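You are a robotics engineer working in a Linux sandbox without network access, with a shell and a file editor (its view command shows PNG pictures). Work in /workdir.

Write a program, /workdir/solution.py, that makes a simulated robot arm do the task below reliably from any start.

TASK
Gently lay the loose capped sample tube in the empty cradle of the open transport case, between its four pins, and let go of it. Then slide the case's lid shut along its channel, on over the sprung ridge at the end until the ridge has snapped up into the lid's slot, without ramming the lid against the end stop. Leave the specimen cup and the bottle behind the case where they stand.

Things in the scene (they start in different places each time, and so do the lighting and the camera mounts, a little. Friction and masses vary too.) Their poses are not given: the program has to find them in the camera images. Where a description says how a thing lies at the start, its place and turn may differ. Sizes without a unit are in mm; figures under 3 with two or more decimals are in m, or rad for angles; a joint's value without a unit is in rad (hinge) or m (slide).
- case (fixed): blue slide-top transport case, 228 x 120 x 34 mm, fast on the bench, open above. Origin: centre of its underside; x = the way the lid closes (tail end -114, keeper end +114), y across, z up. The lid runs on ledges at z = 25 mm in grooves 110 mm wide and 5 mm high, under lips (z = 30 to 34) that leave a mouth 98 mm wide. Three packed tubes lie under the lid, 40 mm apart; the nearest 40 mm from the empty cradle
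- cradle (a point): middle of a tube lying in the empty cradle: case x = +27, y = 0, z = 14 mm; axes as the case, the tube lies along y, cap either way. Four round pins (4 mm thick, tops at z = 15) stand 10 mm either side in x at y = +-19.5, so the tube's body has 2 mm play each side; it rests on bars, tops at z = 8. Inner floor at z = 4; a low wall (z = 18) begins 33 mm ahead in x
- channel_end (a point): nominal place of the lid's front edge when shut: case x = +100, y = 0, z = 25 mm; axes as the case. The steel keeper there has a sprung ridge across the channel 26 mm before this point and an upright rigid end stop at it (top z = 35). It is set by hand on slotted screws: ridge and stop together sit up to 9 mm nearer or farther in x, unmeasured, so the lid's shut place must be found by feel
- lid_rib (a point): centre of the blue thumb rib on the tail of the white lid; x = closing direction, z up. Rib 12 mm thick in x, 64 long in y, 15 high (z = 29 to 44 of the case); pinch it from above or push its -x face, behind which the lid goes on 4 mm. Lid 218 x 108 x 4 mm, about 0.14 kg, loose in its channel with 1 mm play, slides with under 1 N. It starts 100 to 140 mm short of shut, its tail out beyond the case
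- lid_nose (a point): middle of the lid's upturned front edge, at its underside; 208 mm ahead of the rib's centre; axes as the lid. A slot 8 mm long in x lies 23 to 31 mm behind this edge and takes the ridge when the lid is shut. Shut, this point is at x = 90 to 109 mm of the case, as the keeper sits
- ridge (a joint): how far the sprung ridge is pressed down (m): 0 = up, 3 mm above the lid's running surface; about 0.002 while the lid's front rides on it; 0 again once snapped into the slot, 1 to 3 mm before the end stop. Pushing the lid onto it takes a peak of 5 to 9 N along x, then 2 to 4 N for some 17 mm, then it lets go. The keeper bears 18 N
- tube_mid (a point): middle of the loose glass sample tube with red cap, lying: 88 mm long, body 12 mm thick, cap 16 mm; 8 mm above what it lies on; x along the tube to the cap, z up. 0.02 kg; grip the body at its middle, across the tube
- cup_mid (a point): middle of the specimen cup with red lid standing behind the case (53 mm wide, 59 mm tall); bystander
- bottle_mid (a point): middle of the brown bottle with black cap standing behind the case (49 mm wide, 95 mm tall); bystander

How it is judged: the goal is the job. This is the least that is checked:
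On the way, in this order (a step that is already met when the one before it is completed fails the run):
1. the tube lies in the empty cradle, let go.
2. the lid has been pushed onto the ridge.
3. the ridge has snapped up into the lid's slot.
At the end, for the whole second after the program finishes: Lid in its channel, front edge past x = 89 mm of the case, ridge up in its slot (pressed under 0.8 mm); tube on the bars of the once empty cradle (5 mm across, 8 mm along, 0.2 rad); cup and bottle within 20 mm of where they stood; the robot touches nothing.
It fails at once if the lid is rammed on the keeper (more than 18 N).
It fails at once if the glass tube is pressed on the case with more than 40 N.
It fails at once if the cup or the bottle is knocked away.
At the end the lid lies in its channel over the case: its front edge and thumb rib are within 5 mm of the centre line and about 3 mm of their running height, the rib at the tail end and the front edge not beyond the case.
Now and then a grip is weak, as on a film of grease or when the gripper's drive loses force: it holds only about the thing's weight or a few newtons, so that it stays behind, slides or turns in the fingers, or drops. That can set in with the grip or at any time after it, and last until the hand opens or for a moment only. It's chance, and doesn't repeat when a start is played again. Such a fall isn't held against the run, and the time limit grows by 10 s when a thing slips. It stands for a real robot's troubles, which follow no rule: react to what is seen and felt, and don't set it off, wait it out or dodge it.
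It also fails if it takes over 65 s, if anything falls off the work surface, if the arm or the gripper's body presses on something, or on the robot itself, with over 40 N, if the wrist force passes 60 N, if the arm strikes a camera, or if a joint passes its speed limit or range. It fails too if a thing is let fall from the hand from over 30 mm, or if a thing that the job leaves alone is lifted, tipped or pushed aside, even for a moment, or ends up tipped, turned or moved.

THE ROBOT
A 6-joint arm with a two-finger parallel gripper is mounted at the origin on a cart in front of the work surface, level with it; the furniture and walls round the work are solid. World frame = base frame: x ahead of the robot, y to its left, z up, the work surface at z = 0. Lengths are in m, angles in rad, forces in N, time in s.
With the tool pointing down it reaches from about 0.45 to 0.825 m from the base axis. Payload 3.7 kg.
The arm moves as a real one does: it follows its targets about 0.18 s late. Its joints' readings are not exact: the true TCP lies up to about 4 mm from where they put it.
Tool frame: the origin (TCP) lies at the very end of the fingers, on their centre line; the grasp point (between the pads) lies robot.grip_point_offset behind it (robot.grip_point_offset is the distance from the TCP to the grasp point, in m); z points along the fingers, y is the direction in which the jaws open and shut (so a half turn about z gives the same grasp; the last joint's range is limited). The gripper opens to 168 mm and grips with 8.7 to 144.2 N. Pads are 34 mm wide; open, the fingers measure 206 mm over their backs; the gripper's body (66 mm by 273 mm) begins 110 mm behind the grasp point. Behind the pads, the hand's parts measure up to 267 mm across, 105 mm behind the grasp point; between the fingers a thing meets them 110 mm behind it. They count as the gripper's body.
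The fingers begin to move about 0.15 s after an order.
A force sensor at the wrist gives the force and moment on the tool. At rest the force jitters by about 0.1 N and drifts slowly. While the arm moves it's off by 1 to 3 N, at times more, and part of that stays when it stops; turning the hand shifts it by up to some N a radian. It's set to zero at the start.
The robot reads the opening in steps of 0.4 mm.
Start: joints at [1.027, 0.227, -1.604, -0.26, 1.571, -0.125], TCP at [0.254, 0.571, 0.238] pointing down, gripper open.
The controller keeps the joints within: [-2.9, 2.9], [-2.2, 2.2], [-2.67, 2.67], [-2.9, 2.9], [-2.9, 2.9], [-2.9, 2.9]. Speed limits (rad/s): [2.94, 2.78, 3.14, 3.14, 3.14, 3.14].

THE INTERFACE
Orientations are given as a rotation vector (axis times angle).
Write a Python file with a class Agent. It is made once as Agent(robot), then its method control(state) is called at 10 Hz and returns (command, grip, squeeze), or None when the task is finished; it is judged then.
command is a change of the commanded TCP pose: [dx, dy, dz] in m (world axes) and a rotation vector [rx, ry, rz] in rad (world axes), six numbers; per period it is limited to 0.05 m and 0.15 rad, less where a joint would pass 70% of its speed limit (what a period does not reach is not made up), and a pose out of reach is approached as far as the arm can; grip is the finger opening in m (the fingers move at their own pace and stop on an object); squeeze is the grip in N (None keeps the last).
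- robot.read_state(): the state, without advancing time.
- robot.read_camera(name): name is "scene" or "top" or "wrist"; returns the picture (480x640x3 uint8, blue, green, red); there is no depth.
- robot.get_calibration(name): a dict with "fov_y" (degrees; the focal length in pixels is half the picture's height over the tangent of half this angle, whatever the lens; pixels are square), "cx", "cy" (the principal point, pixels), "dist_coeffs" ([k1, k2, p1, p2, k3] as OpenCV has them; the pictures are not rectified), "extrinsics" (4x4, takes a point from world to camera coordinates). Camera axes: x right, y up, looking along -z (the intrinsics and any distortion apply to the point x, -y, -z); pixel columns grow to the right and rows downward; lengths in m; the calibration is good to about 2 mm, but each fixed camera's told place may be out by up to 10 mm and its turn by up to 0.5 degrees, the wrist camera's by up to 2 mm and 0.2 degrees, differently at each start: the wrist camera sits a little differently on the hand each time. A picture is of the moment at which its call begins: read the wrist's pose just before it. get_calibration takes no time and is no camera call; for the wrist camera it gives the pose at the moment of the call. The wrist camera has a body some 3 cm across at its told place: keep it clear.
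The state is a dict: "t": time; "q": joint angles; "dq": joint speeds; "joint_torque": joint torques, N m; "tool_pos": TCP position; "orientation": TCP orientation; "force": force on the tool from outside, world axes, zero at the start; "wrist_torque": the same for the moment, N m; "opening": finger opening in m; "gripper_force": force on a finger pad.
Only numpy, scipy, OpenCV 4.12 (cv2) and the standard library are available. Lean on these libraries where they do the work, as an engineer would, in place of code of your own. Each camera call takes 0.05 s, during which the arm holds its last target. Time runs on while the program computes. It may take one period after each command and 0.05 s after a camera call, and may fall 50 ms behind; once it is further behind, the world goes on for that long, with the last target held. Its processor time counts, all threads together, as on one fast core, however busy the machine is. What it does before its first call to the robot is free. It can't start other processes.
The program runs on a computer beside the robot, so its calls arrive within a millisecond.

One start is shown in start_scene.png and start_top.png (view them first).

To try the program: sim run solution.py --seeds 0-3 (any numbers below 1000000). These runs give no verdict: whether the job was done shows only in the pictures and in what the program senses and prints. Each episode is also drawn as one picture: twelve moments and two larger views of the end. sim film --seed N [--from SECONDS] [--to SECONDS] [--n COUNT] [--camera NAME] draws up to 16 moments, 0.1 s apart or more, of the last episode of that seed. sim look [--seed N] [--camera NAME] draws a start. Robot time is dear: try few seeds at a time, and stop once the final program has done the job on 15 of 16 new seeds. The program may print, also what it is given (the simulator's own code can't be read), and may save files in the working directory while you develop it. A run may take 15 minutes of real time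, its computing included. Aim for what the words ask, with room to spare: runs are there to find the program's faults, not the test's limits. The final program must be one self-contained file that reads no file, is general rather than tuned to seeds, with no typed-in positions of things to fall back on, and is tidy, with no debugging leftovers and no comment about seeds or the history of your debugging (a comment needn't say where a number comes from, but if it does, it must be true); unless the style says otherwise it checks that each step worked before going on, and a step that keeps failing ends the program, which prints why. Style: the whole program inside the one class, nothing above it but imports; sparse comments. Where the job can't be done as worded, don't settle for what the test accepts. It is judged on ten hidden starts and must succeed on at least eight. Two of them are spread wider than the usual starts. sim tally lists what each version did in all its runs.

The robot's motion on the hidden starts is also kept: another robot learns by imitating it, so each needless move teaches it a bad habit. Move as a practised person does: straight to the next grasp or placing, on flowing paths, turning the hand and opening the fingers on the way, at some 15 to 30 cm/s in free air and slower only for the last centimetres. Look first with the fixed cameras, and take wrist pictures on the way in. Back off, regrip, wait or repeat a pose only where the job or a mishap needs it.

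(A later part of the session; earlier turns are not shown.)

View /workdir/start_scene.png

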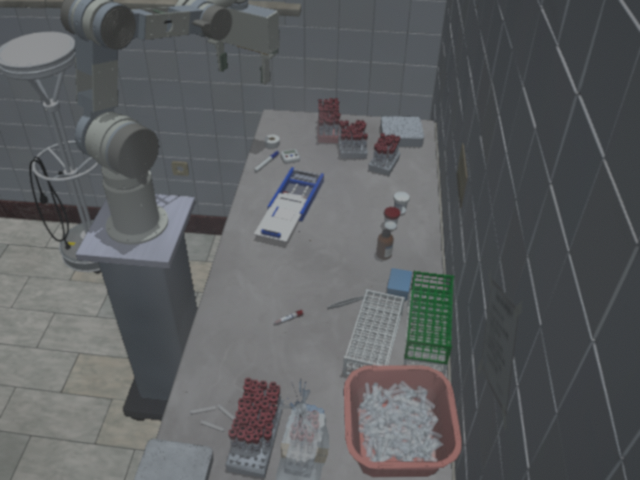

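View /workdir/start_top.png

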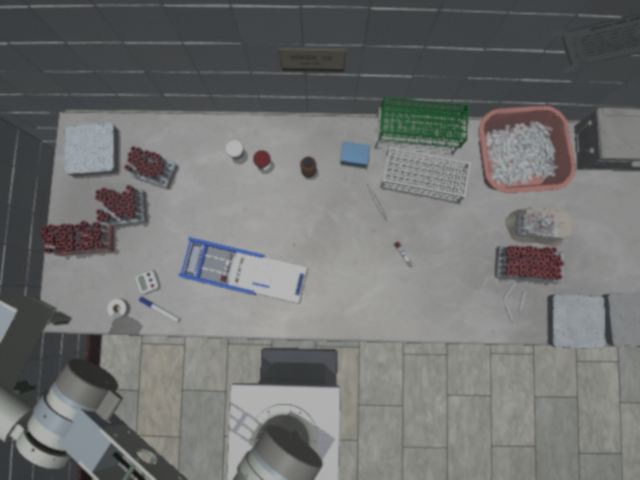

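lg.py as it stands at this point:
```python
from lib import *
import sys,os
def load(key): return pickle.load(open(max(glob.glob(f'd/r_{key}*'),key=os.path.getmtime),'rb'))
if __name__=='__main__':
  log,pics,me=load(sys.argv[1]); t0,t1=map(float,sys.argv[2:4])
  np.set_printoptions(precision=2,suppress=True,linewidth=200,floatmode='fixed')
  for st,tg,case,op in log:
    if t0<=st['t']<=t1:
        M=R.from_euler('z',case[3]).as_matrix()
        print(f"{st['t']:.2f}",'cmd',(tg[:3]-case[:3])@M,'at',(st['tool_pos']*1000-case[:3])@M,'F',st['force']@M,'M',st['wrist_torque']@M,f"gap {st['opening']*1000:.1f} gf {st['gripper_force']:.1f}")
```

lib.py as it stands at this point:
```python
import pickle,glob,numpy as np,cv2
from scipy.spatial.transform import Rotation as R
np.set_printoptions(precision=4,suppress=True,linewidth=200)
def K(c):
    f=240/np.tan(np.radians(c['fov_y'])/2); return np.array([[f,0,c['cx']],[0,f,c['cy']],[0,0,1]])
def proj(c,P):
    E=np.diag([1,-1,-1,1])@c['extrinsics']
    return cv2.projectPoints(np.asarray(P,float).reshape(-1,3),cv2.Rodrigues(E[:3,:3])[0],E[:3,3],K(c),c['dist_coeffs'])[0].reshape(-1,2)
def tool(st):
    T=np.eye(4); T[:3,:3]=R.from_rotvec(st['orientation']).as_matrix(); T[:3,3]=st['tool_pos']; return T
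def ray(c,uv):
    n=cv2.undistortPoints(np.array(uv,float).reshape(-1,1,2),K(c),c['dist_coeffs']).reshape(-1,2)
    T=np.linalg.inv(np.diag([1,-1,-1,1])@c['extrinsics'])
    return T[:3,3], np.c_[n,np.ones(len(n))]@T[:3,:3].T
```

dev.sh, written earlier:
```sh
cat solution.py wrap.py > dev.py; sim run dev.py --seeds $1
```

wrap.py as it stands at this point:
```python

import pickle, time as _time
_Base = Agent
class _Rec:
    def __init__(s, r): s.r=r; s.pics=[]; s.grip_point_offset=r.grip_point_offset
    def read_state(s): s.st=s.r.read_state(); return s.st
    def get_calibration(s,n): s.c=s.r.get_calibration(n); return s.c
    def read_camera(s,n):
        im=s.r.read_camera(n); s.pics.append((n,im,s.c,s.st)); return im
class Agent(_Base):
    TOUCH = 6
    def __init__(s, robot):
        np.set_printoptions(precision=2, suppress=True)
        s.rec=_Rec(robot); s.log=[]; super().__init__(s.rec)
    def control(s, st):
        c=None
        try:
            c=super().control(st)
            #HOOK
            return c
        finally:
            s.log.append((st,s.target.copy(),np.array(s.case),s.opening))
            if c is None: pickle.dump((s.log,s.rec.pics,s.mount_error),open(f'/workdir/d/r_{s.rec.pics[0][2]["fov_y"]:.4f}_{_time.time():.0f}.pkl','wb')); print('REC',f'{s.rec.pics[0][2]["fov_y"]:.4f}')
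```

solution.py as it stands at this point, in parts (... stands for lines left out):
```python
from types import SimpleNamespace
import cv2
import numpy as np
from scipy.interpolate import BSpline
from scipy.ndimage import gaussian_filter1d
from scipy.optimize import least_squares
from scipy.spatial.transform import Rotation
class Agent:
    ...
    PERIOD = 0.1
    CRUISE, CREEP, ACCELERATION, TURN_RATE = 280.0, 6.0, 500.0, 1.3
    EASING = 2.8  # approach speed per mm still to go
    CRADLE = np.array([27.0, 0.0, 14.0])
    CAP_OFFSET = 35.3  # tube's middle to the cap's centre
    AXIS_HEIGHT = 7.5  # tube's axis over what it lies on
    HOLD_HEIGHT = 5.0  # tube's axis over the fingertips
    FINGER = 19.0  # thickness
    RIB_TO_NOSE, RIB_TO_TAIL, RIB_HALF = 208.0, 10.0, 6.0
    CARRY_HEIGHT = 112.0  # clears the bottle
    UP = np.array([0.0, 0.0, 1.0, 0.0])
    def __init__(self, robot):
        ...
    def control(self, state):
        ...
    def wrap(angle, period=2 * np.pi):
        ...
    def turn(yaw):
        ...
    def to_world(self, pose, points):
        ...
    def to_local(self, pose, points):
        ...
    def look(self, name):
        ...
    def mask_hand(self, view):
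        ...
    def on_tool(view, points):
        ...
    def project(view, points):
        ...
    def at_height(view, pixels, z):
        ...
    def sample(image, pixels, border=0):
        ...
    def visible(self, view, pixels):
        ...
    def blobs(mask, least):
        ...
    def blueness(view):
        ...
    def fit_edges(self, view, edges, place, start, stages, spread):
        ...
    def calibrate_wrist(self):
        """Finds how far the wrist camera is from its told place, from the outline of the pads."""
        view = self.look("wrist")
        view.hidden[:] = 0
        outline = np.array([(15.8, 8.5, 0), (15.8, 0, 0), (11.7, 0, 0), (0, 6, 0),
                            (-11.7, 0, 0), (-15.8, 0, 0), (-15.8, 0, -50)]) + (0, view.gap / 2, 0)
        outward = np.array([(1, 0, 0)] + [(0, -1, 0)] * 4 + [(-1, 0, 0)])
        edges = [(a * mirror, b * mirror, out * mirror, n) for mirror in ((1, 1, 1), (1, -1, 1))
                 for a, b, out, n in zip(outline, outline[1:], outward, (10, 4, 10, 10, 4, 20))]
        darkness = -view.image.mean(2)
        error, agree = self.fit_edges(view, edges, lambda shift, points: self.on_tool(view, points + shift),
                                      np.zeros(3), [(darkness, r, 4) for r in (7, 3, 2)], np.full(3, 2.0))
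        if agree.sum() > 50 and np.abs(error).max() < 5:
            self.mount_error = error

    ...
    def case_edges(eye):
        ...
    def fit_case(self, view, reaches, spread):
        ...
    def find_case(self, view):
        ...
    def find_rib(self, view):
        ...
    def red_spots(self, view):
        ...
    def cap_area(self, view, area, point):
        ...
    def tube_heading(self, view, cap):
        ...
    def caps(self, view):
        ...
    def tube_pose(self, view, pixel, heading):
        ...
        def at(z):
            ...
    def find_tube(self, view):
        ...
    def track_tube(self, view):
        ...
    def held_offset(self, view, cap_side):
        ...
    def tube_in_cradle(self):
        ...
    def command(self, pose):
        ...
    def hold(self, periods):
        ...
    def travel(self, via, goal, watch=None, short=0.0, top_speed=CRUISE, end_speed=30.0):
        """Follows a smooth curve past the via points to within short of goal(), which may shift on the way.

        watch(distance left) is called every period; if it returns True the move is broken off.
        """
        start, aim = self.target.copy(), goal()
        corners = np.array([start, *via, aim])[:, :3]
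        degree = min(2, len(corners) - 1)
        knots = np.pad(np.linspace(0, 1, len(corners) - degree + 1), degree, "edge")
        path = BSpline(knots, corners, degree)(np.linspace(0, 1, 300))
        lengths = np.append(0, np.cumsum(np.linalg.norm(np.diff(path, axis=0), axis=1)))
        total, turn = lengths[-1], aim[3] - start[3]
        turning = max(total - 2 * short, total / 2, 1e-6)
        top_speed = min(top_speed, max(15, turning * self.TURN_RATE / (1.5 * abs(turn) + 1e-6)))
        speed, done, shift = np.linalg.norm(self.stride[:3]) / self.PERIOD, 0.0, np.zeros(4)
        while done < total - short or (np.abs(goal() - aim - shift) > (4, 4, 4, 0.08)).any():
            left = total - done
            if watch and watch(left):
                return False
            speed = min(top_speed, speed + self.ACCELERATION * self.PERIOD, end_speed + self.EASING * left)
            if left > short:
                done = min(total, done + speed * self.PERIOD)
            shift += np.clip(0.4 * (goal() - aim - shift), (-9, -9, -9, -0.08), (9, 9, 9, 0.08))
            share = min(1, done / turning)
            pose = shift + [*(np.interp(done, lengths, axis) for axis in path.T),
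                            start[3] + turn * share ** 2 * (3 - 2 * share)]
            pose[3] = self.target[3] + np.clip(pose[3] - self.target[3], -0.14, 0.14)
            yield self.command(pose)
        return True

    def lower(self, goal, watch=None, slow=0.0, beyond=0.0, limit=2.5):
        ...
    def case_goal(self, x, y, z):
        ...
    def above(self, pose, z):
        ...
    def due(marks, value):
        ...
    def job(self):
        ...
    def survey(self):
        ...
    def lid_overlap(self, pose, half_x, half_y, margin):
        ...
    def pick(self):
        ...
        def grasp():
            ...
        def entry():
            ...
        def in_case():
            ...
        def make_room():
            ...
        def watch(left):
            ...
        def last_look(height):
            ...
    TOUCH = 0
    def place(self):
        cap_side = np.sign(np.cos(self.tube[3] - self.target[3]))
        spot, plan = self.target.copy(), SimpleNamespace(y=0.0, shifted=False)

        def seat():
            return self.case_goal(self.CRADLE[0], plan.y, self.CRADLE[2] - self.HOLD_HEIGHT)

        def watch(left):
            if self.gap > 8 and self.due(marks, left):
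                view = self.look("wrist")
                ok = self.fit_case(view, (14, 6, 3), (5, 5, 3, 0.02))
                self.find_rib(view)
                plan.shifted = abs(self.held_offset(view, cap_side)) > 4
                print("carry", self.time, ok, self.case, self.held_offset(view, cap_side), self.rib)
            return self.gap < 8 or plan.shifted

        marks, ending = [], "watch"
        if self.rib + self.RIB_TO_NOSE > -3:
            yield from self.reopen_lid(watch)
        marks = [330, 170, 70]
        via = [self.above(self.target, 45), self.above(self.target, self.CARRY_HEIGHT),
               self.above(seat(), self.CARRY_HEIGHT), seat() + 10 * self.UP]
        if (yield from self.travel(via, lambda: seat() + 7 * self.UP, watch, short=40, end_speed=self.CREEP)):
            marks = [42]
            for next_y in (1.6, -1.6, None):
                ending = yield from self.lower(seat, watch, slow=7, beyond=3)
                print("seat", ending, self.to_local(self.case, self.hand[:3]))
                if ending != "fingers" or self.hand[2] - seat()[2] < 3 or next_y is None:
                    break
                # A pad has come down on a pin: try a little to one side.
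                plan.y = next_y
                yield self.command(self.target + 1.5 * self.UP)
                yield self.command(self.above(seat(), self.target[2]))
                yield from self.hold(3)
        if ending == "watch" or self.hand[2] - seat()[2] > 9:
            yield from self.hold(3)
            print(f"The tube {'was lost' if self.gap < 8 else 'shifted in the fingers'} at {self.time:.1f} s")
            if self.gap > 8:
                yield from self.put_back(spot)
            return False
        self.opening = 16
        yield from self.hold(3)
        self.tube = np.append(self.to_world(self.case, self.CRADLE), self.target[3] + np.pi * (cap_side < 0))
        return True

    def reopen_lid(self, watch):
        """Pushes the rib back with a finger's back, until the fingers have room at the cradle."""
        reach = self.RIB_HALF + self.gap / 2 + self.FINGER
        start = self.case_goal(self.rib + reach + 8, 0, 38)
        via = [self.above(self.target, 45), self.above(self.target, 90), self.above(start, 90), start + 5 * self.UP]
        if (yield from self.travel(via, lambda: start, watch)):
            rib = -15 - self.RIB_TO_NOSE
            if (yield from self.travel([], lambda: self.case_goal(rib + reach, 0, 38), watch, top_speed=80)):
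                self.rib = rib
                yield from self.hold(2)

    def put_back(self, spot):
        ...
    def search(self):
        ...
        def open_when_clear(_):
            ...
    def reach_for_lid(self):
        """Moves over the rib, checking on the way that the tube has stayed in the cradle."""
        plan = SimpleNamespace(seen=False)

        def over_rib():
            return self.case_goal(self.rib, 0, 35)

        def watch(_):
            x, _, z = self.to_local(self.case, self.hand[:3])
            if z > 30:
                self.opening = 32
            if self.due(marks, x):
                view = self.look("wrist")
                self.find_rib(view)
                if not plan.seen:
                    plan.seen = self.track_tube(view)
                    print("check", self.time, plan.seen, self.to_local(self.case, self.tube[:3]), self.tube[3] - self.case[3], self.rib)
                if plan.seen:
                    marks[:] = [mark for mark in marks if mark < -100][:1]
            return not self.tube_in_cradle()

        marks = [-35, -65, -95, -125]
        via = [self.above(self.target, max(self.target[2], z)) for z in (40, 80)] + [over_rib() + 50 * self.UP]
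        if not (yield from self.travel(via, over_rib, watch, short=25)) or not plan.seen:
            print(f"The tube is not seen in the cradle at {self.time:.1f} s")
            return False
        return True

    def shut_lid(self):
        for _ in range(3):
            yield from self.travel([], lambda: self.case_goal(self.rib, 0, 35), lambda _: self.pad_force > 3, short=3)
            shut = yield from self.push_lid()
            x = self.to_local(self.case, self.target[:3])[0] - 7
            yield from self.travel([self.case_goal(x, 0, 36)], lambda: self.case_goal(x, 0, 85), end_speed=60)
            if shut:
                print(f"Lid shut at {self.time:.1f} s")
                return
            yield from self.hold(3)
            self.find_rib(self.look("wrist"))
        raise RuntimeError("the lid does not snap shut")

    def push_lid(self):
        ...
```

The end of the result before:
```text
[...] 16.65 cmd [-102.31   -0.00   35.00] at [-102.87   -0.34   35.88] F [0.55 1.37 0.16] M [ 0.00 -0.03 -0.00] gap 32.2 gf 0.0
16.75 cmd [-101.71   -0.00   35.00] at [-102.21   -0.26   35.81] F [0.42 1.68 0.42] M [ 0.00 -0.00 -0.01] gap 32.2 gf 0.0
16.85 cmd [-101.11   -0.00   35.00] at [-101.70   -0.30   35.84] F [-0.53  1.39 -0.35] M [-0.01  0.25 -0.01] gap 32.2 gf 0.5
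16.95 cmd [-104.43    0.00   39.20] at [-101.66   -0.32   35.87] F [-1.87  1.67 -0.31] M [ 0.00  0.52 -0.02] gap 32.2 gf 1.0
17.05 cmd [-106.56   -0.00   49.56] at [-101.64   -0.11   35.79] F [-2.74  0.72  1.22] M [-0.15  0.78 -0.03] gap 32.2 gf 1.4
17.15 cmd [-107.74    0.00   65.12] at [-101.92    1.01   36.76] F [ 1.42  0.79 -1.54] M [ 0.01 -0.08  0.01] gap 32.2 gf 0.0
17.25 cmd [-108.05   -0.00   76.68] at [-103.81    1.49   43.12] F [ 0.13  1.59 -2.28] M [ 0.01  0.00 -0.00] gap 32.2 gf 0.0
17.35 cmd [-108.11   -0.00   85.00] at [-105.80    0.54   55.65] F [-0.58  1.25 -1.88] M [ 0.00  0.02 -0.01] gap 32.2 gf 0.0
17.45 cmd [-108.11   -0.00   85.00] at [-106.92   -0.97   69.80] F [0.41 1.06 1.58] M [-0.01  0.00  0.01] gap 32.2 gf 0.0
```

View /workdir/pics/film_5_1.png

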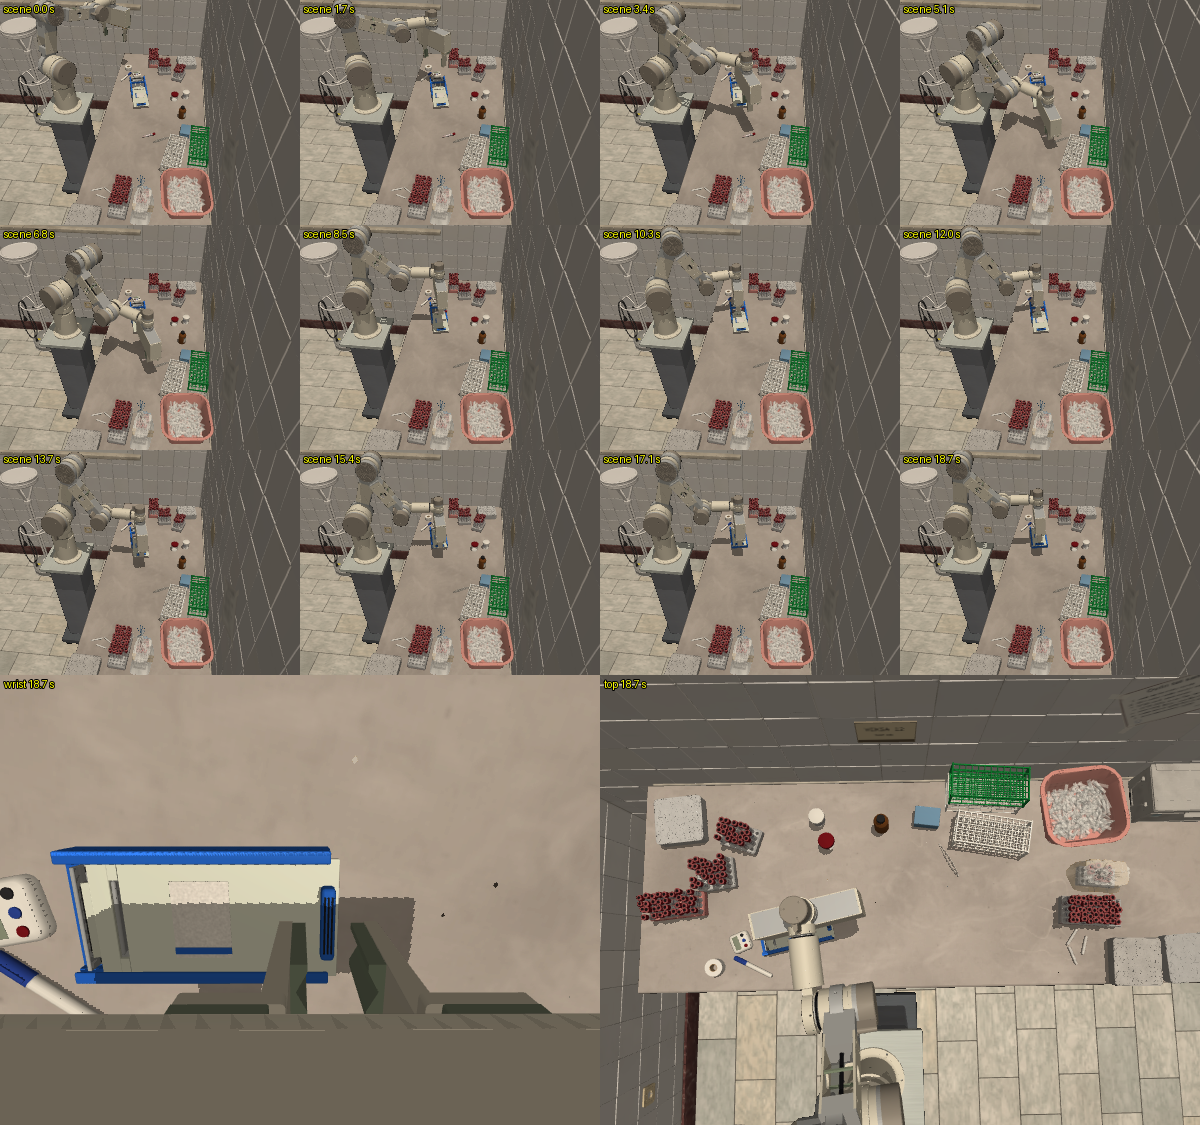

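```bash
cd /workdir; python3 - <<'E'
s=open('solution.py').read()
s=s.replace("(-15.8, 0, -50)]) + (0, view.gap / 2, 0)","(-15.8, 0, -50)]) + (0, view.gap / 2, -2)")
s=s.replace('''        speed, done, shift = np.linalg.norm(self.stride[:3]) / self.PERIOD, 0.0, np.zeros(4)
''','''        speed = max(np.linalg.norm(self.stride[:3]) / self.PERIOD, 12)
        done, shift = 0.0, np.zeros(4)
''')
s=s.replace("speed = min(top_speed, speed + self.ACCELERATION * self.PERIOD, end_speed + self.EASING * left)",
"speed = min(top_speed, 1.7 * speed, speed + self.ACCELERATION * self.PERIOD, end_speed + self.EASING * left)")
s=s.replace('''        via = [self.above(self.target, 45), self.above(self.target, self.CARRY_HEIGHT),''','''        via = [self.target + self.UP, self.above(self.target, self.CARRY_HEIGHT),''')
s=s.replace("via = [self.above(self.target, 45), self.above(self.target, 90)","via = [self.target + self.UP, self.above(self.target, 90)")
s=s.replace("via = [self.above(self.target, max(self.target[2], z)) for z in (40, 80)] + [over_rib() + 50 * self.UP]",
"via = [self.target + self.UP, self.above(self.target, max(self.target[2], 72)), over_rib() + 40 * self.UP]")
s=s.replace("self.travel([self.case_goal(x, 0, 36)]","self.travel([self.case_goal(x, 0, 35)]")
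s=s.replace("        self.opening = 16\n","        yield from self.probe(seat)\n        self.opening = 16\n")
s=s.replace("    TOUCH = 0\n","    TOUCH = 0\n\n    def probe(self, seat):\n        yield from ()\n")
open('solution.py','w').write(s)
w=open('wrap.py').read()
w=w.replace("    def control(s, st):",'''    def probe(s, seat):
        if not s.TOUCH: return
        p0=s.target+s.UP*1.0; ey=np.append(s.turn(s.case[3])[:,1],0); out=[]
        yield s.command(p0); yield from s.hold(3)
        for sg in (1,-1):
            for k in range(14):
                yield s.command(p0+ey*sg*0.4*k)
                if abs(s.st['wrist_torque']@s.turn(s.case[3])[:,0]-m0 if k else 0)>0.15: break
                if not k: m0=s.st['wrist_torque']@s.turn(s.case[3])[:,0]
            out.append(s.to_local(s.case,s.hand[:3])[1])
            yield s.command(p0); yield from s.hold(4)
        print('CLEAR',np.array(out))
        yield s.command(p0-s.UP); yield from s.hold(2)
    def control(s, st):
        s.st=st''')
w=w.replace('''r_{s.rec.pics[0][2]["fov_y"]:.4f}''','''r_{s.rec.pics[0][2]["extrinsics"][0,3]*-1e5%1e4:04.0f}''').replace('''f'{s.rec.pics[0][2]["fov_y"]:.4f}')''','''f'{s.rec.pics[0][2]["extrinsics"][0,3]*-1e5%1e4:04.0f}')''')
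open('wrap.py','w').write(w)
E
bash dev.sh 2,32,15,41
```

```text
seed 2: ran (23.65 s)
  peaks (forces smoothed over 0.04 s; joint_speed as a share of its limit): {'wrist_N': 57.55, 'joint_speed': 0.22}
  printed:
    top [532.54  21.24  -0.     1.36] -235.02251692558184 [ 506.18 -256.55    7.5     5.57] [-1.38  0.3   0.7 ]
    case 2.8 [520.78  15.85  -2.13   1.37]
    tube 3.35 [ 491.59 -263.45    5.37    5.69] namespace(seen=True, width=24, shove=np.float64(0.8397827204401551))
    tube 3.8 [ 493.31 -260.09    5.37    5.62] namespace(seen=True, width=24, shove=np.float64(4.6701088988744175))
    tube 4.15 [ 493.96 -258.43    5.37    5.6 ] namespace(seen=True, width=24, shove=np.float64(6.450054627452744))
    tube 4.3 [ 493.94 -257.79    5.37    5.6 ] namespace(seen=True, width=24, shove=np.float64(6.450054627452744))
    pick fingers [ 494.14 -258.23   -1.69   -0.68] 0.44861661270705255
    carry 9.25 False [520.78  15.85  -2.13   1.37] -0.7245822743634633 -225.65944254593956
    carry 9.8 True [520.89  19.9   -1.01   1.37] -0.7058789018988421 -232.03613100869038
    carry 10.25 True [521.58  19.35  -1.06   1.37] -0.7553279752971136 -232.03613100869038
    carry 10.7 True [521.47  17.14  -1.68   1.37] -0.6482751797615975 -232.03613100869038
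    seat load [27.41 -0.75  9.01]
    CLEAR [ 1.3 -1.2]
    check 17.15 True [28.23  0.17 14.  ] 4.670929637196412 -231.71153543786917
    stop 78.81278749324721 101.71869991476927 True 3.0098028481006622 2.140401229262352
    Lid shut at 22.4 s
    REC 6437
seed 32: stopped at 17.17 s: the force at the wrist passed 60 N (17.17 s)
  peaks (forces smoothed over 0.04 s; joint_speed as a share of its limit): {'wrist_N': 62.17, 'joint_speed': 0.26}
  printed:
    top [432.78  63.47  -0.     1.48] -223.73945154221545 [ 467.73 -182.      7.5     4.35] [ 0.22 -0.57 -0.44]
    case 2.6 [426.6   40.95  -7.13   1.47]
    tube 3.6 [ 462.48 -205.74    0.37    4.35] namespace(seen=True, width=24, shove=np.float64(19.347701661898668))
    tube 3.95 [ 463.69 -202.82    0.37    4.33] namespace(seen=True, width=24, shove=np.float64(19.58519281919854))
    tube 4.1 [ 463.69 -202.82    0.37    4.33] namespace(seen=True, width=24, shove=np.float64(19.58519281919854))
    pick fingers [ 464.09 -201.45    8.42    1.19] 15.551372636106045
    Missed the tube at 6.7 s
    search 7.95 wrist [ 473.86 -185.91    0.37    4.14] [-221.17  -69.17    7.5 ]
    search 8.2 wrist [ 474.   -185.91    0.37    4.14] [-221.15  -69.31    7.5 ]
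    tube 8.2 [ 473.89 -186.06    0.37    4.14] namespace(seen=True, width=24, shove=np.float64(24.883456050978197))
    tube 8.5 [ 474.17 -185.91    0.37    4.14] namespace(seen=True, width=24, shove=np.float64(25.206770750044))
    tube 8.85 [ 474.17 -185.91    0.37    4.14] namespace(seen=True, width=24, shove=np.float64(25.206770750044))
    search 11.4 wrist [ 472.87 -185.49    0.37    4.14] [-220.84  -68.13    7.5 ]
    search 11.65 wrist [ 473.02 -185.48    0.37    4.14] [-220.82  -68.29    7.5 ]
    tube 11.65 [ 473.02 -185.58    0.37    4.14] namespace(seen=True, width=24, shove=np.float64(25.428285702753385))
    tube 12.25 [ 473.02 -185.58    0.37    4.14] namespace(seen=True, width=24, shove=np.float64(25.428285702753385))
    pick fingers [ 472.2  -200.03   13.63    1.  ] 20.760870773647312
    Missed the tube at 14.4 s
    search 15.7 wrist [ 475.12 -174.75    0.37    4.08] [-209.94  -69.33    7.5 ]
    search 15.95 wrist [ 475.4  -174.54    0.37    4.08] [-209.7   -69.59    7.5 ]
    tube 15.95 [ 475.4  -174.55    0.37    4.08] namespace(seen=True, width=24, shove=np.float64(12.194451329085183))
    tube 16.25 [ 475.36 -174.52    0.37    4.08] namespace(seen=True, width=24, shove=np.float64(12.221626861991268))
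    tube 16.6 [ 475.36 -174.52    0.37    4.08] namespace(seen=True, width=24, shove=np.float64(12.221626861991268))
seed 15: ran (22.75 s)
  peaks (forces smoothed over 0.04 s; joint_speed as a share of its limit): {'wrist_N': 41.23, 'joint_speed': 0.22}
  printed:
    top [564.51 116.74  -0.     1.34] -231.83707542743747 [ 545.53 -331.03    7.5     2.62] [ 0.17 -1.98 -0.83]
    case 2.3 [562.31 107.34  -3.59   1.34]
    tube 3.65 [ 538.7  -341.41    3.91    2.55] namespace(seen=True, width=40, shove=np.float64(0.0))
    tube 4.1 [ 539.5  -339.17    3.91    2.58] namespace(seen=True, width=40, shove=np.float64(0.0))
    tube 4.35 [ 540.33 -336.27    3.91    2.6 ] namespace(seen=True, width=40, shove=np.float64(0.0))
    tube 4.7 [ 541.   -334.49    3.91    2.6 ] namespace(seen=True, width=40, shove=np.float64(0.0))
    pick fingers [ 540.73 -334.61   -1.69   -0.54] 1.8939777744560178
    carry 8.55 True [558.55 145.68 -26.31   1.36] -0.8606826917599051 -229.7239835481126
    carry 9.1 True [560.83 118.69  -5.47   1.36] -1.1793863279214634 -236.4455194022487
    carry 9.55 True [561.23 111.2   -7.36   1.35] -1.132511024508517 -236.4455194022487
    carry 10.0 True [562.17 107.87  -3.02   1.35] -0.5677919859482756 -236.4455194022487
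    seat load [27.49 -0.4   9.93]
    CLEAR [ 1.28 -1.19]
    check 16.25 True [26.12  2.56 14.  ] 1.5856211165535568 -233.54702574376276
    stop 78.65829434293603 101.54136587019428 True 2.6650748401880264 1.9747285544872284
    Lid shut at 21.4 s
    REC 7059
seed 41: ran (24.05 s)
  peaks (forces smoothed over 0.04 s; joint_speed as a share of its limit): {'wrist_N': 41.17, 'joint_speed': 0.18}
  printed:
    top [622.51 235.57  -0.     1.73] -228.0 [ 523.74 -408.71    7.5     2.64] [ 0.96  0.07 -1.26]
    case 2.0 [628.36 227.26  -4.12   1.74]
    tube 3.95 [ 526.4  -414.07    3.38    2.6 ] namespace(seen=True, width=40, shove=np.float64(0.0))
    tube 4.4 [ 526.69 -411.42    3.38    2.64] namespace(seen=True, width=40, shove=np.float64(0.0))
    tube 4.65 [ 526.95 -409.87    3.38    2.65] namespace(seen=True, width=40, shove=np.float64(0.0))
    tube 5.0 [ 526.68 -409.86    3.38    2.65] namespace(seen=True, width=40, shove=np.float64(0.0))
    pick fingers [ 526.42 -409.73   -1.7    -0.49] 2.4196360826294416
    carry 9.45 False [628.36 227.26  -4.12   1.74] -0.02806988096413221 -229.55767901603133
    carry 10.0 True [627.34 228.34  -1.25   1.74] -0.01971911199922971 -230.69658481715692
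    carry 10.45 True [627.95 227.49  -1.55   1.74] 0.0053612126330406795 -230.69658481715692
    carry 10.9 True [628.55 227.35  -1.84   1.74] -0.07152501889670759 -230.69658481715692
    seat load [26.72 -0.73  8.86]
    CLEAR [ 1.29 -1.27]
    check 17.45 True [29.09 -0.96 14.  ] 1.6151335195861911 -229.72600603418584
    stop 83.82361601587557 105.93581036864607 True 3.3338190615177155 2.5299621373414993
    Lid shut at 22.8 s
    REC 8558
seed 2 drawn, picture: /workdir/pics/film_9_2.png
seed 15 drawn, picture: /workdir/pics/film_9_15.png
seed 32 drawn, picture: /workdir/pics/film_9_32.png
seed 41 drawn, picture: /workdir/pics/film_9_41.png
4 run
```

```bash
cd /workdir; python3 lg.py 7059 11.5 15.4 | cut -c1-130; cat > an.py <<'E'
from lib import *
from lg import load
import sys
from solution import Agent
class Rb:
    def read_state(s): return s.st
    def get_calibration(s,n): return s.c
    def read_camera(s,n): return s.im
np.set_printoptions(precision=2,suppress=True)
for key in sys.argv[1:]:
    log,pics,me=load(key); r=Rb(); a=Agent(r); a.mount_error=me; final=log[-1][2]; a.rib=-228
    print(key,me,final, pics[1][2]['fov_y'],pics[1][2]['dist_coeffs'][0]); T=[]
    for n,r.im,r.c,r.st in pics[2:]:
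        v=a.look(n); a.case=final.copy(); ok=a.fit_case(v,(8,4),(10,10,4,.03)); fit=a.case; a.case=final.copy()
        i=np.argmin([abs(l[0]['t']-r.st['t']) for l in log]); vel=(log[i][0]['tool_pos']-log[i-1][0]['tool_pos'])*1e4
        caps=[(p.round(),a.at_height(v,p,6.3)[0][:2]) for p in a.caps(v)]
        print(f"{r.st['t']:.2f}",v.tool_pos.round(),vel.round(),ok and fit-final,caps if r.st['t']<6 else '')
        im=r.im.copy()
        for e in a.case_edges(a.to_local(fit,v.centre)):
            for p in a.project(v,a.to_world(fit,np.linspace(e[0],e[1],e[3]))): 
                if abs(p).max()<1000: im[min(479,max(0,round(p[1]))),min(639,max(0,round(p[0])))]=(0,255,255)
        T.append(im[:390])
    T+=[T[0]*0]*(-len(T)%3)
    cv2.imwrite(f'd/an_{key}.png',np.vstack([np.hstack(T[i:i+3]) for i in range(0,len(T),3)]))
E
python3 an.py 7059 6437 8558
```

View /workdir/d/an_7059.png

```bash
cd /workdir; sim film --seed 32 --from 3.6 --to 7 --n 12 --camera wrist
```

```text
11.55 cmd [26.75  0.32  9.54] at [26.47 -0.06 12.04] F [-0.63 -0.46  0.59] M [-0.00 -0.03 -0.03] gap 11.6 gf 15.0
11.65 cmd [26.83  0.33  8.94] at [26.66  0.02 11.42] F [-0.80 -0.19  0.57] M [-0.01 -0.04 -0.03] gap 11.6 gf 15.0
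11.75 cmd [26.88  0.31  8.34] at [26.91  0.14 10.79] F [-0.77 -0.63  0.46] M [ 0.02 -0.04 -0.03] gap 11.6 gf 15.0
11.85 cmd [26.89  0.28  7.74] at [27.09  0.22 10.18] F [-1.47  0.08  2.23] M [ 0.09  0.10 -0.03] gap 11.6 gf 15.0
11.95 cmd [26.89  0.28  9.74] at [27.35 -0.17 10.04] F [-1.39  1.23  9.46] M [ 0.26  0.08 -0.04] gap 11.6 gf 15.0
12.05 cmd [26.89  0.28 10.74] at [27.49 -0.40  9.93] F [-1.89  1.38 12.07] M [ 0.23  0.17 -0.04] gap 11.6 gf 15.0
12.15 cmd [26.89  0.28 10.74] at [27.46 -0.32 10.01] F [-1.11 -1.67  6.05] M [-0.52 -0.07 -0.02] gap 11.6 gf 15.0
12.25 cmd [26.89  0.28 10.74] at [27.25  0.34 10.18] F [-1.06 -0.29  0.75] M [-0.04 -0.05 -0.03] gap 11.6 gf 15.0
12.35 cmd [26.89  0.28 10.74] at [27.17  0.58 10.62] F [-0.77 -0.22  0.59] M [-0.00 -0.03 -0.02] gap 11.6 gf 15.0
12.45 cmd [26.89  0.28 10.74] at [27.18  0.54 10.99] F [-0.18 -0.29  0.50] M [ 0.00 -0.03 -0.01] gap 11.6 gf 15.0
12.55 cmd [26.89  0.68 10.74] at [27.19  0.54 11.13] F [-0.85 -0.42  0.35] M [-0.01 -0.03 -0.03] gap 11.6 gf 15.0
12.65 cmd [26.89  1.08 10.74] at [27.19  0.52 11.22] F [-0.73 -0.38  0.36] M [ 0.01 -0.03 -0.02] gap 11.6 gf 15.0
12.75 cmd [26.89  1.48 10.74] at [27.25  0.41 11.47] F [-0.72 -0.61  0.27] M [ 0.01 -0.03 -0.02] gap 11.6 gf 15.0
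12.85 cmd [26.89  1.88 10.74] at [27.43  0.28 11.87] F [-0.97 -0.93  0.20] M [-0.01 -0.03 -0.04] gap 11.6 gf 15.0
12.95 cmd [26.89  2.28 10.74] at [27.43  0.75 11.86] F [-0.79 -0.62  0.09] M [ 0.00 -0.04 -0.02] gap 11.6 gf 15.0
13.05 cmd [26.89  0.28 10.74] at [27.39  1.28 11.77] F [-0.56 -1.61  0.33] M [-0.34 -0.04 -0.04] gap 11.6 gf 15.6
13.15 cmd [26.89  0.28 10.74] at [27.39  1.38 11.91] F [-0.52 -3.10 -0.32] M [-0.70 -0.03 -0.05] gap 11.6 gf 16.2
13.25 cmd [26.89  0.28 10.74] at [27.47  1.19 12.02] F [-1.07 -1.02  0.40] M [-0.12 -0.02 -0.05] gap 11.6 gf 15.2
13.35 cmd [26.89  0.28 10.74] at [27.69  0.73 12.06] F [-1.35 -0.47  0.18] M [ 0.01 -0.04 -0.05] gap 11.6 gf 15.0
13.45 cmd [26.89  0.28 10.74] at [27.76  0.53 11.86] F [-0.94 -0.44  0.02] M [ 0.00 -0.03 -0.03] gap 11.6 gf 15.0
13.55 cmd [26.89  0.28 10.74] at [27.77  0.49 11.70] F [-0.70 -0.24 -0.02] M [ 0.01 -0.02 -0.02] gap 11.6 gf 15.0
13.65 cmd [26.89 -0.12 10.74] at [27.69  0.38 11.68] F [-0.62 -0.24  0.04] M [-0.00 -0.02 -0.02] gap 11.6 gf 15.0
13.75 cmd [26.89 -0.52 10.74] at [27.56  0.24 11.69] F [-0.77 -0.24  0.13] M [ 0.01 -0.04 -0.03] gap 11.6 gf 15.0
13.85 cmd [26.89 -0.92 10.74] at [27.47 -0.05 11.70] F [-0.84 -0.32 -0.13] M [-0.00 -0.03 -0.02] gap 11.6 gf 15.0
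13.95 cmd [26.89 -1.32 10.74] at [27.42 -0.43 11.68] F [-0.60 -0.05 -0.25] M [ 0.00 -0.03 -0.02] gap 11.6 gf 15.0
14.05 cmd [26.89 -1.72 10.74] at [27.39 -0.81 11.65] F [-0.55 -0.04 -0.11] M [-0.00 -0.02 -0.02] gap 11.6 gf 15.0
14.15 cmd [26.89  0.28 10.74] at [27.38 -1.19 11.63] F [-0.47  0.61 -0.10] M [ 0.19 -0.02 -0.02] gap 11.6 gf 15.4
14.25 cmd [26.89  0.28 10.74] at [27.38 -1.26 11.48] F [-1.05  1.92  0.38] M [ 0.52 -0.02 -0.02] gap 11.6 gf 15.8
14.35 cmd [26.89  0.28 10.74] at [27.29 -1.02 11.34] F [-0.63 -0.48 -0.22] M [-0.02 -0.02 -0.03] gap 11.6 gf 15.0
14.45 cmd [26.89  0.28 10.74] at [27.09 -0.41 11.20] F [-0.27 -0.37 -0.03] M [ 0.01 -0.01 -0.04] gap 11.6 gf 15.0
14.55 cmd [26.89  0.28 10.74] at [27.02 -0.20 11.40] F [-0.66 -0.40  0.27] M [ 0.00 -0.02 -0.01] gap 11.6 gf 15.0
14.65 cmd [26.89  0.28  9.74] at [27.02 -0.19 11.59] F [-0.34 -0.58  0.00] M [ 0.00 -0.02 -0.02] gap 11.6 gf 15.0
14.75 cmd [26.89  0.28  9.74] at [27.12 -0.14 11.63] F [-0.87 -0.41  0.08] M [ 0.01 -0.03 -0.02] gap 11.6 gf 15.0
14.85 cmd [26.89  0.28  9.74] at [27.37 -0.36 11.84] F [-0.64 -0.81  0.40] M [ 0.01 -0.02 -0.02] gap 11.6 gf 15.0
14.95 cmd [26.89  0.28  9.74] at [27.47 -0.31 11.58] F [-0.81 -0.66  0.14] M [ 0.00 -0.03 -0.02] gap 11.6 gf 15.0
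15.05 cmd [26.89  0.28  9.74] at [27.44 -0.06 11.09] F [-0.95 -0.59  0.16] M [ 0.01 -0.03 -0.03] gap 11.6 gf 15.0
15.15 cmd [26.89  0.28  9.74] at [27.42  0.05 10.84] F [-0.70 -0.57  0.25] M [ 0.01 -0.04 -0.02] gap 13.8 gf 0.0
15.25 cmd [26.89  0.28 11.78] at [27.43  0.07 10.79] F [-0.81 -0.33  0.19] M [ 0.01 -0.03 -0.04] gap 15.7 gf 0.0
15.35 cmd [26.89  0.28 15.25] at [27.43  0.08 10.77] F [-0.79 -0.46  0.27] M [ 0.01 -0.03 -0.03] gap 16.1 gf 0.0
7059 [ 0.17 -1.98 -0.83] [562.17 107.87  -3.02   1.35] 61.118839751584105 -0.09235426169678401
2.30 [512. 199. 200.] [ 121. -251.  -27.] [ 0.14 -0.55 -0.59 -0.  ] []
3.65 [ 563. -153.  161.] [ -27. -276.  -34.] [ -3.8   37.35 -35.69   0.01] [(array([520., 214.]), array([ 510.37, -320.71]))]
4.10 [ 548. -269.  138.] [ -40. -285.  -78.] False [(array([411., 238.]), array([ 510.43, -320.33]))]
4.35 [ 541. -322.  111.] [  -9. -175. -114.] False [(array([358., 271.]), array([ 510.95, -318.37]))]
4.70 [ 539. -339.   49.] [  -0.    0. -163.] False [(array([340., 311.]), array([ 511.8 , -316.82]))]
8.55 [ 553. -154.  114.] [ 14. 281.  10.] [ -3.67  38.18 -23.66   0.01] 
9.10 [559.  13.  96.] [ 11. 347. -43.] False 
9.55 [566. 115.  89.] [ 24. 214. -28.] False 
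10.00 [568. 141.  38.] [  -4.  -20. -115.] [ 0.   -0.    0.02  0.  ] 
16.25 [554.  63.  73.] [ -57. -265.   38.] [-0.55  0.97  2.12  0.  ] 
16.60 [535. -18.  74.] [ -56. -241.   -9.] [-0.19  2.77  3.5   0.  ] 
6437 [-1.38  0.3   0.7 ] [521.47  17.14  -1.68   1.37] 61.118839751584105 -0.09235426169678401
2.80 [548.  69. 182.] [  30. -277.  -28.] [-0.69 -1.3  -0.46 -0.  ] []
3.35 [537. -69. 166.] [ -41. -275.  -28.] False [(array([549., 138.]), array([ 521.13, -282.73]))]
3.80 [ 511. -179.  146.] [ -66. -269.  -63.] [-1.18  7.89 -7.44  0.  ] [(array([434., 160.]), array([ 521.34, -281.65]))]
4.15 [ 497. -252.  109.] [ -21. -187. -154.] False [(array([357., 199.]), array([ 521.57, -280.67]))]
4.30 [ 492. -263.   75.] [ -52. -114. -335.] False [(array([342., 210.]), array([ 521.57, -280.09]))]
9.25 [ 498. -238.   92.] [ 37. 153. 196.] False 
9.80 [ 513. -104.  115.] [ 31. 279.   5.] [-0.58  2.76  0.68  0.  ] 
10.25 [526.   8. 103.] [ 34. 267. -69.] [0.11 2.21 0.61 0.  ] 
10.70 [528.  45.  46.] [  -5.    3. -119.] [-0. -0.  0.  0.] 
17.15 [515. -29.  73.] [ -55. -265.   37.] [-0.41  0.16  0.52  0.  ] 
17.50 [ 497. -112.   75.] [ -53. -248.   -6.] [-0.41  0.57  1.44  0.  ] 
8558 [ 0.96  0.07 -1.26] [628.55 227.35  -1.84   1.74] 61.118839751584105 -0.09235426169678401
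2.00 [472. 272. 211.] [ 142. -240.  -18.] [-0.18 -0.09 -2.3   0.  ] []
3.95 [ 558. -234.  159.] [ -53. -272.  -35.] False [(array([519., 222.]), array([ 497.36, -394.74]))]
4.40 [ 539. -345.  136.] [ -47. -269.  -82.] False [(array([413., 245.]), array([ 496.94, -394.12]))]
4.65 [ 529. -396.  109.] [ -21. -170. -113.] False [(array([361., 273.]), array([ 496.89, -393.57]))]
5.00 [ 526. -412.   47.] [   0.   -0. -159.] False [(array([346., 311.]), array([ 496.87, -393.79]))]
9.45 [583. -34. 115.] [ 42. 277.   1.] False 
10.00 [604. 104. 111.] [ 41. 277. -18.] [-1.21  1.    0.6   0.  ] 
10.45 [620. 214.  97.] [ 36. 264. -61.] [-0.61  0.14  0.29  0.  ] 
10.90 [625. 254.  45.] [  -2.   -1. -121.] [-0. -0. -0. -0.] 
17.45 [639. 180.  73.] [  44. -270.   36.] [-0.72  0.33  0.5   0.  ] 
17.80 [652.  97.  75.] [  39. -247.   -5.] [-0.94  0.62  1.44  0.  ]
```

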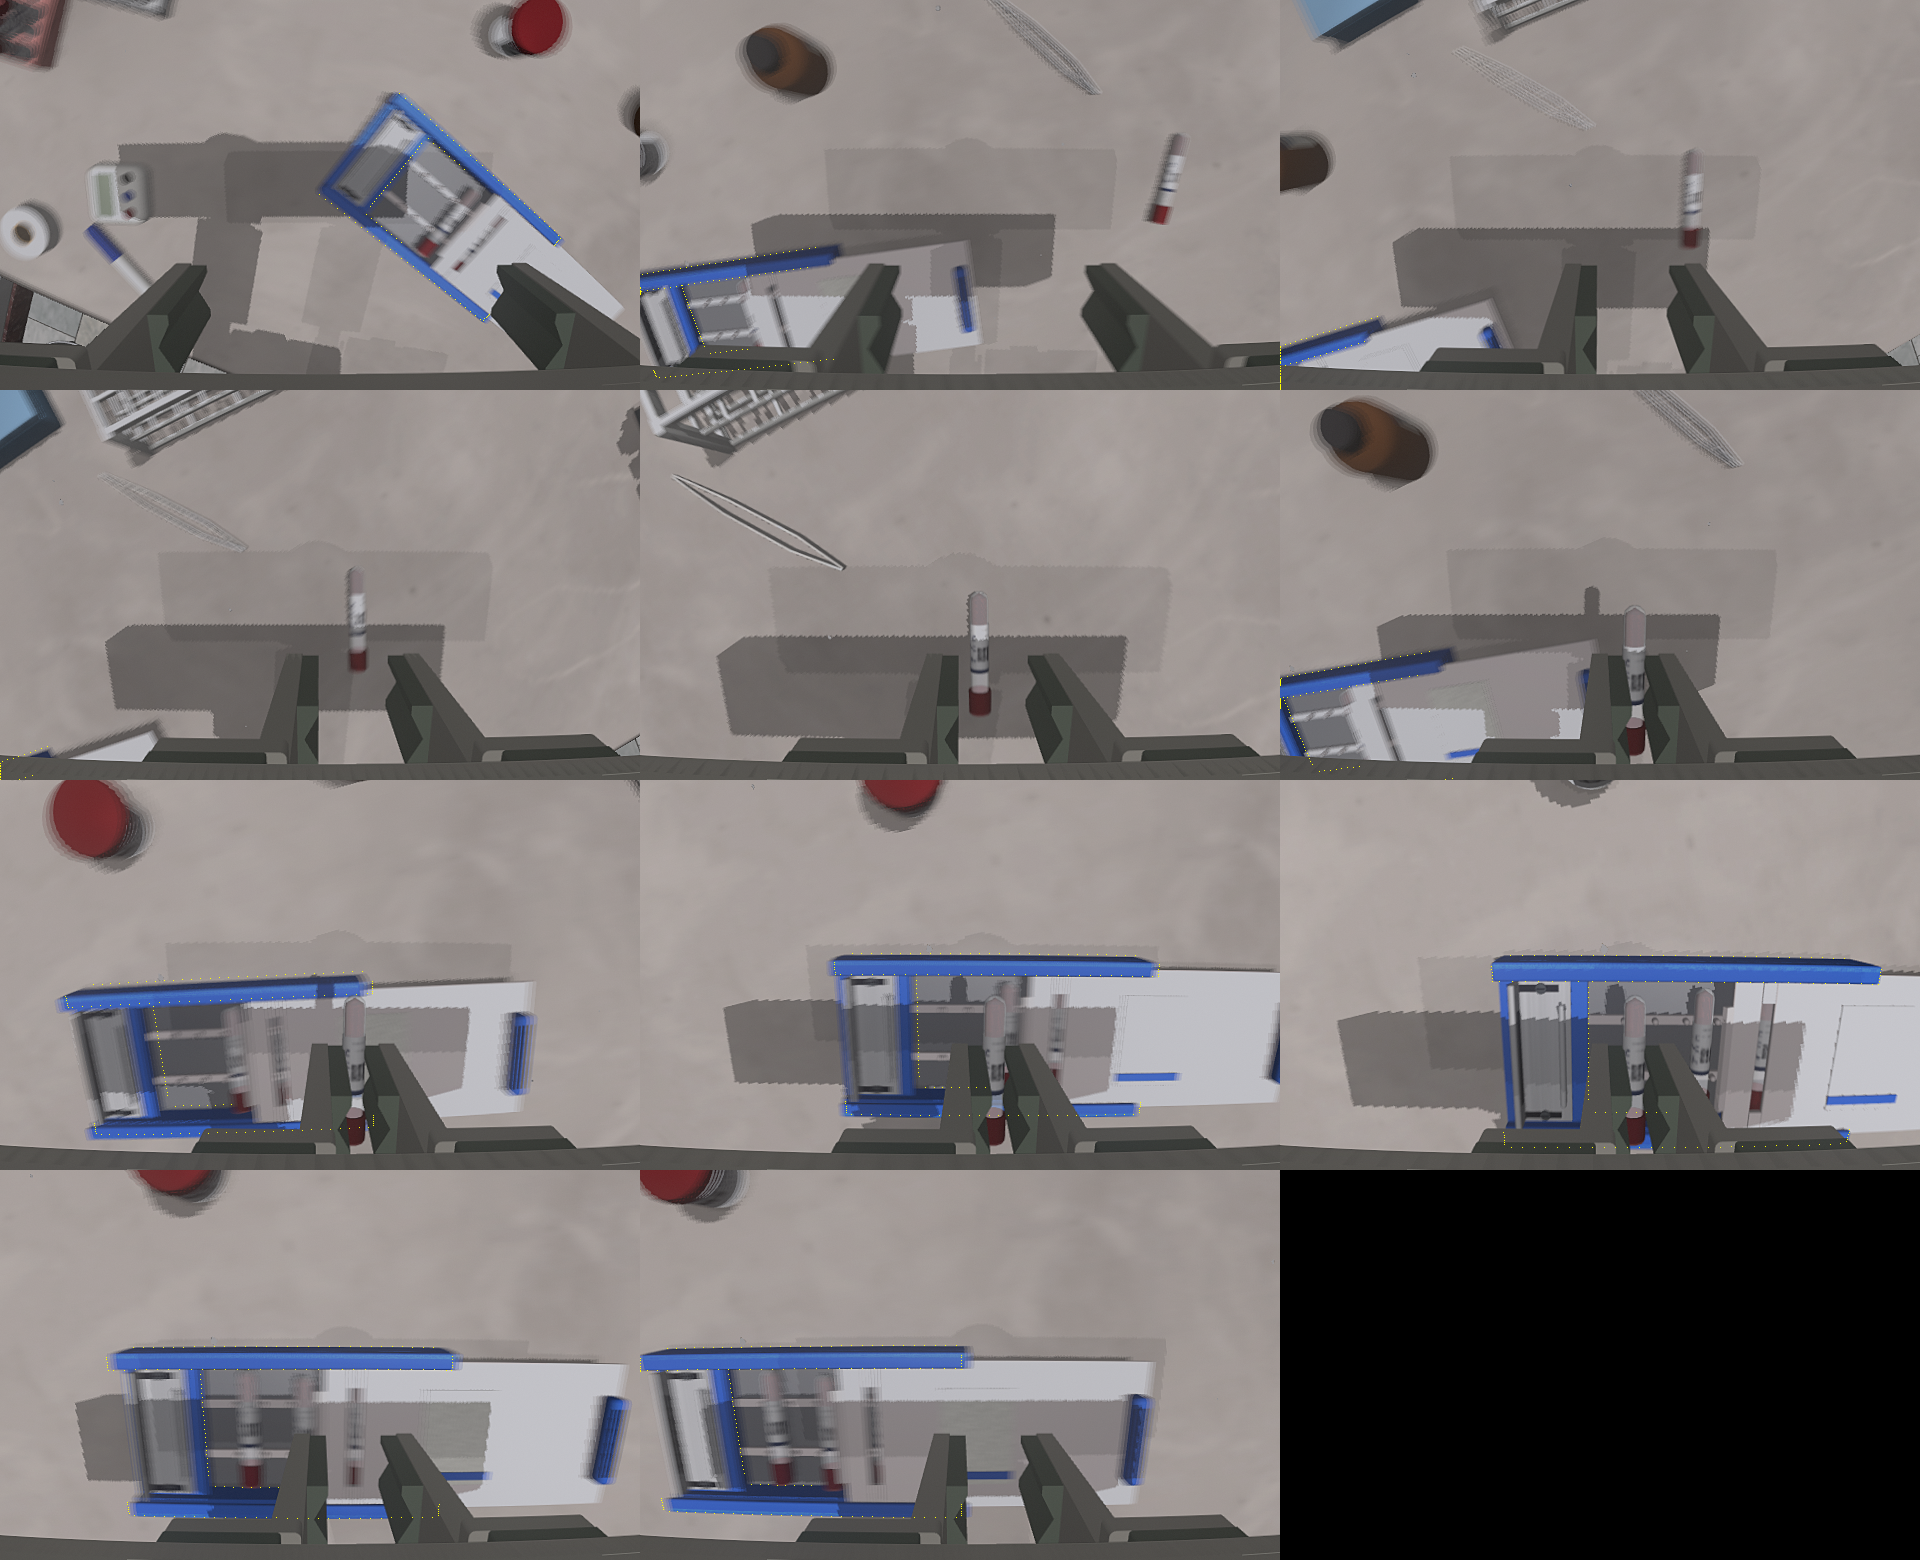

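```text
picture: /workdir/pics/part_0_32.png
```

View /workdir/pics/part_0_32.png

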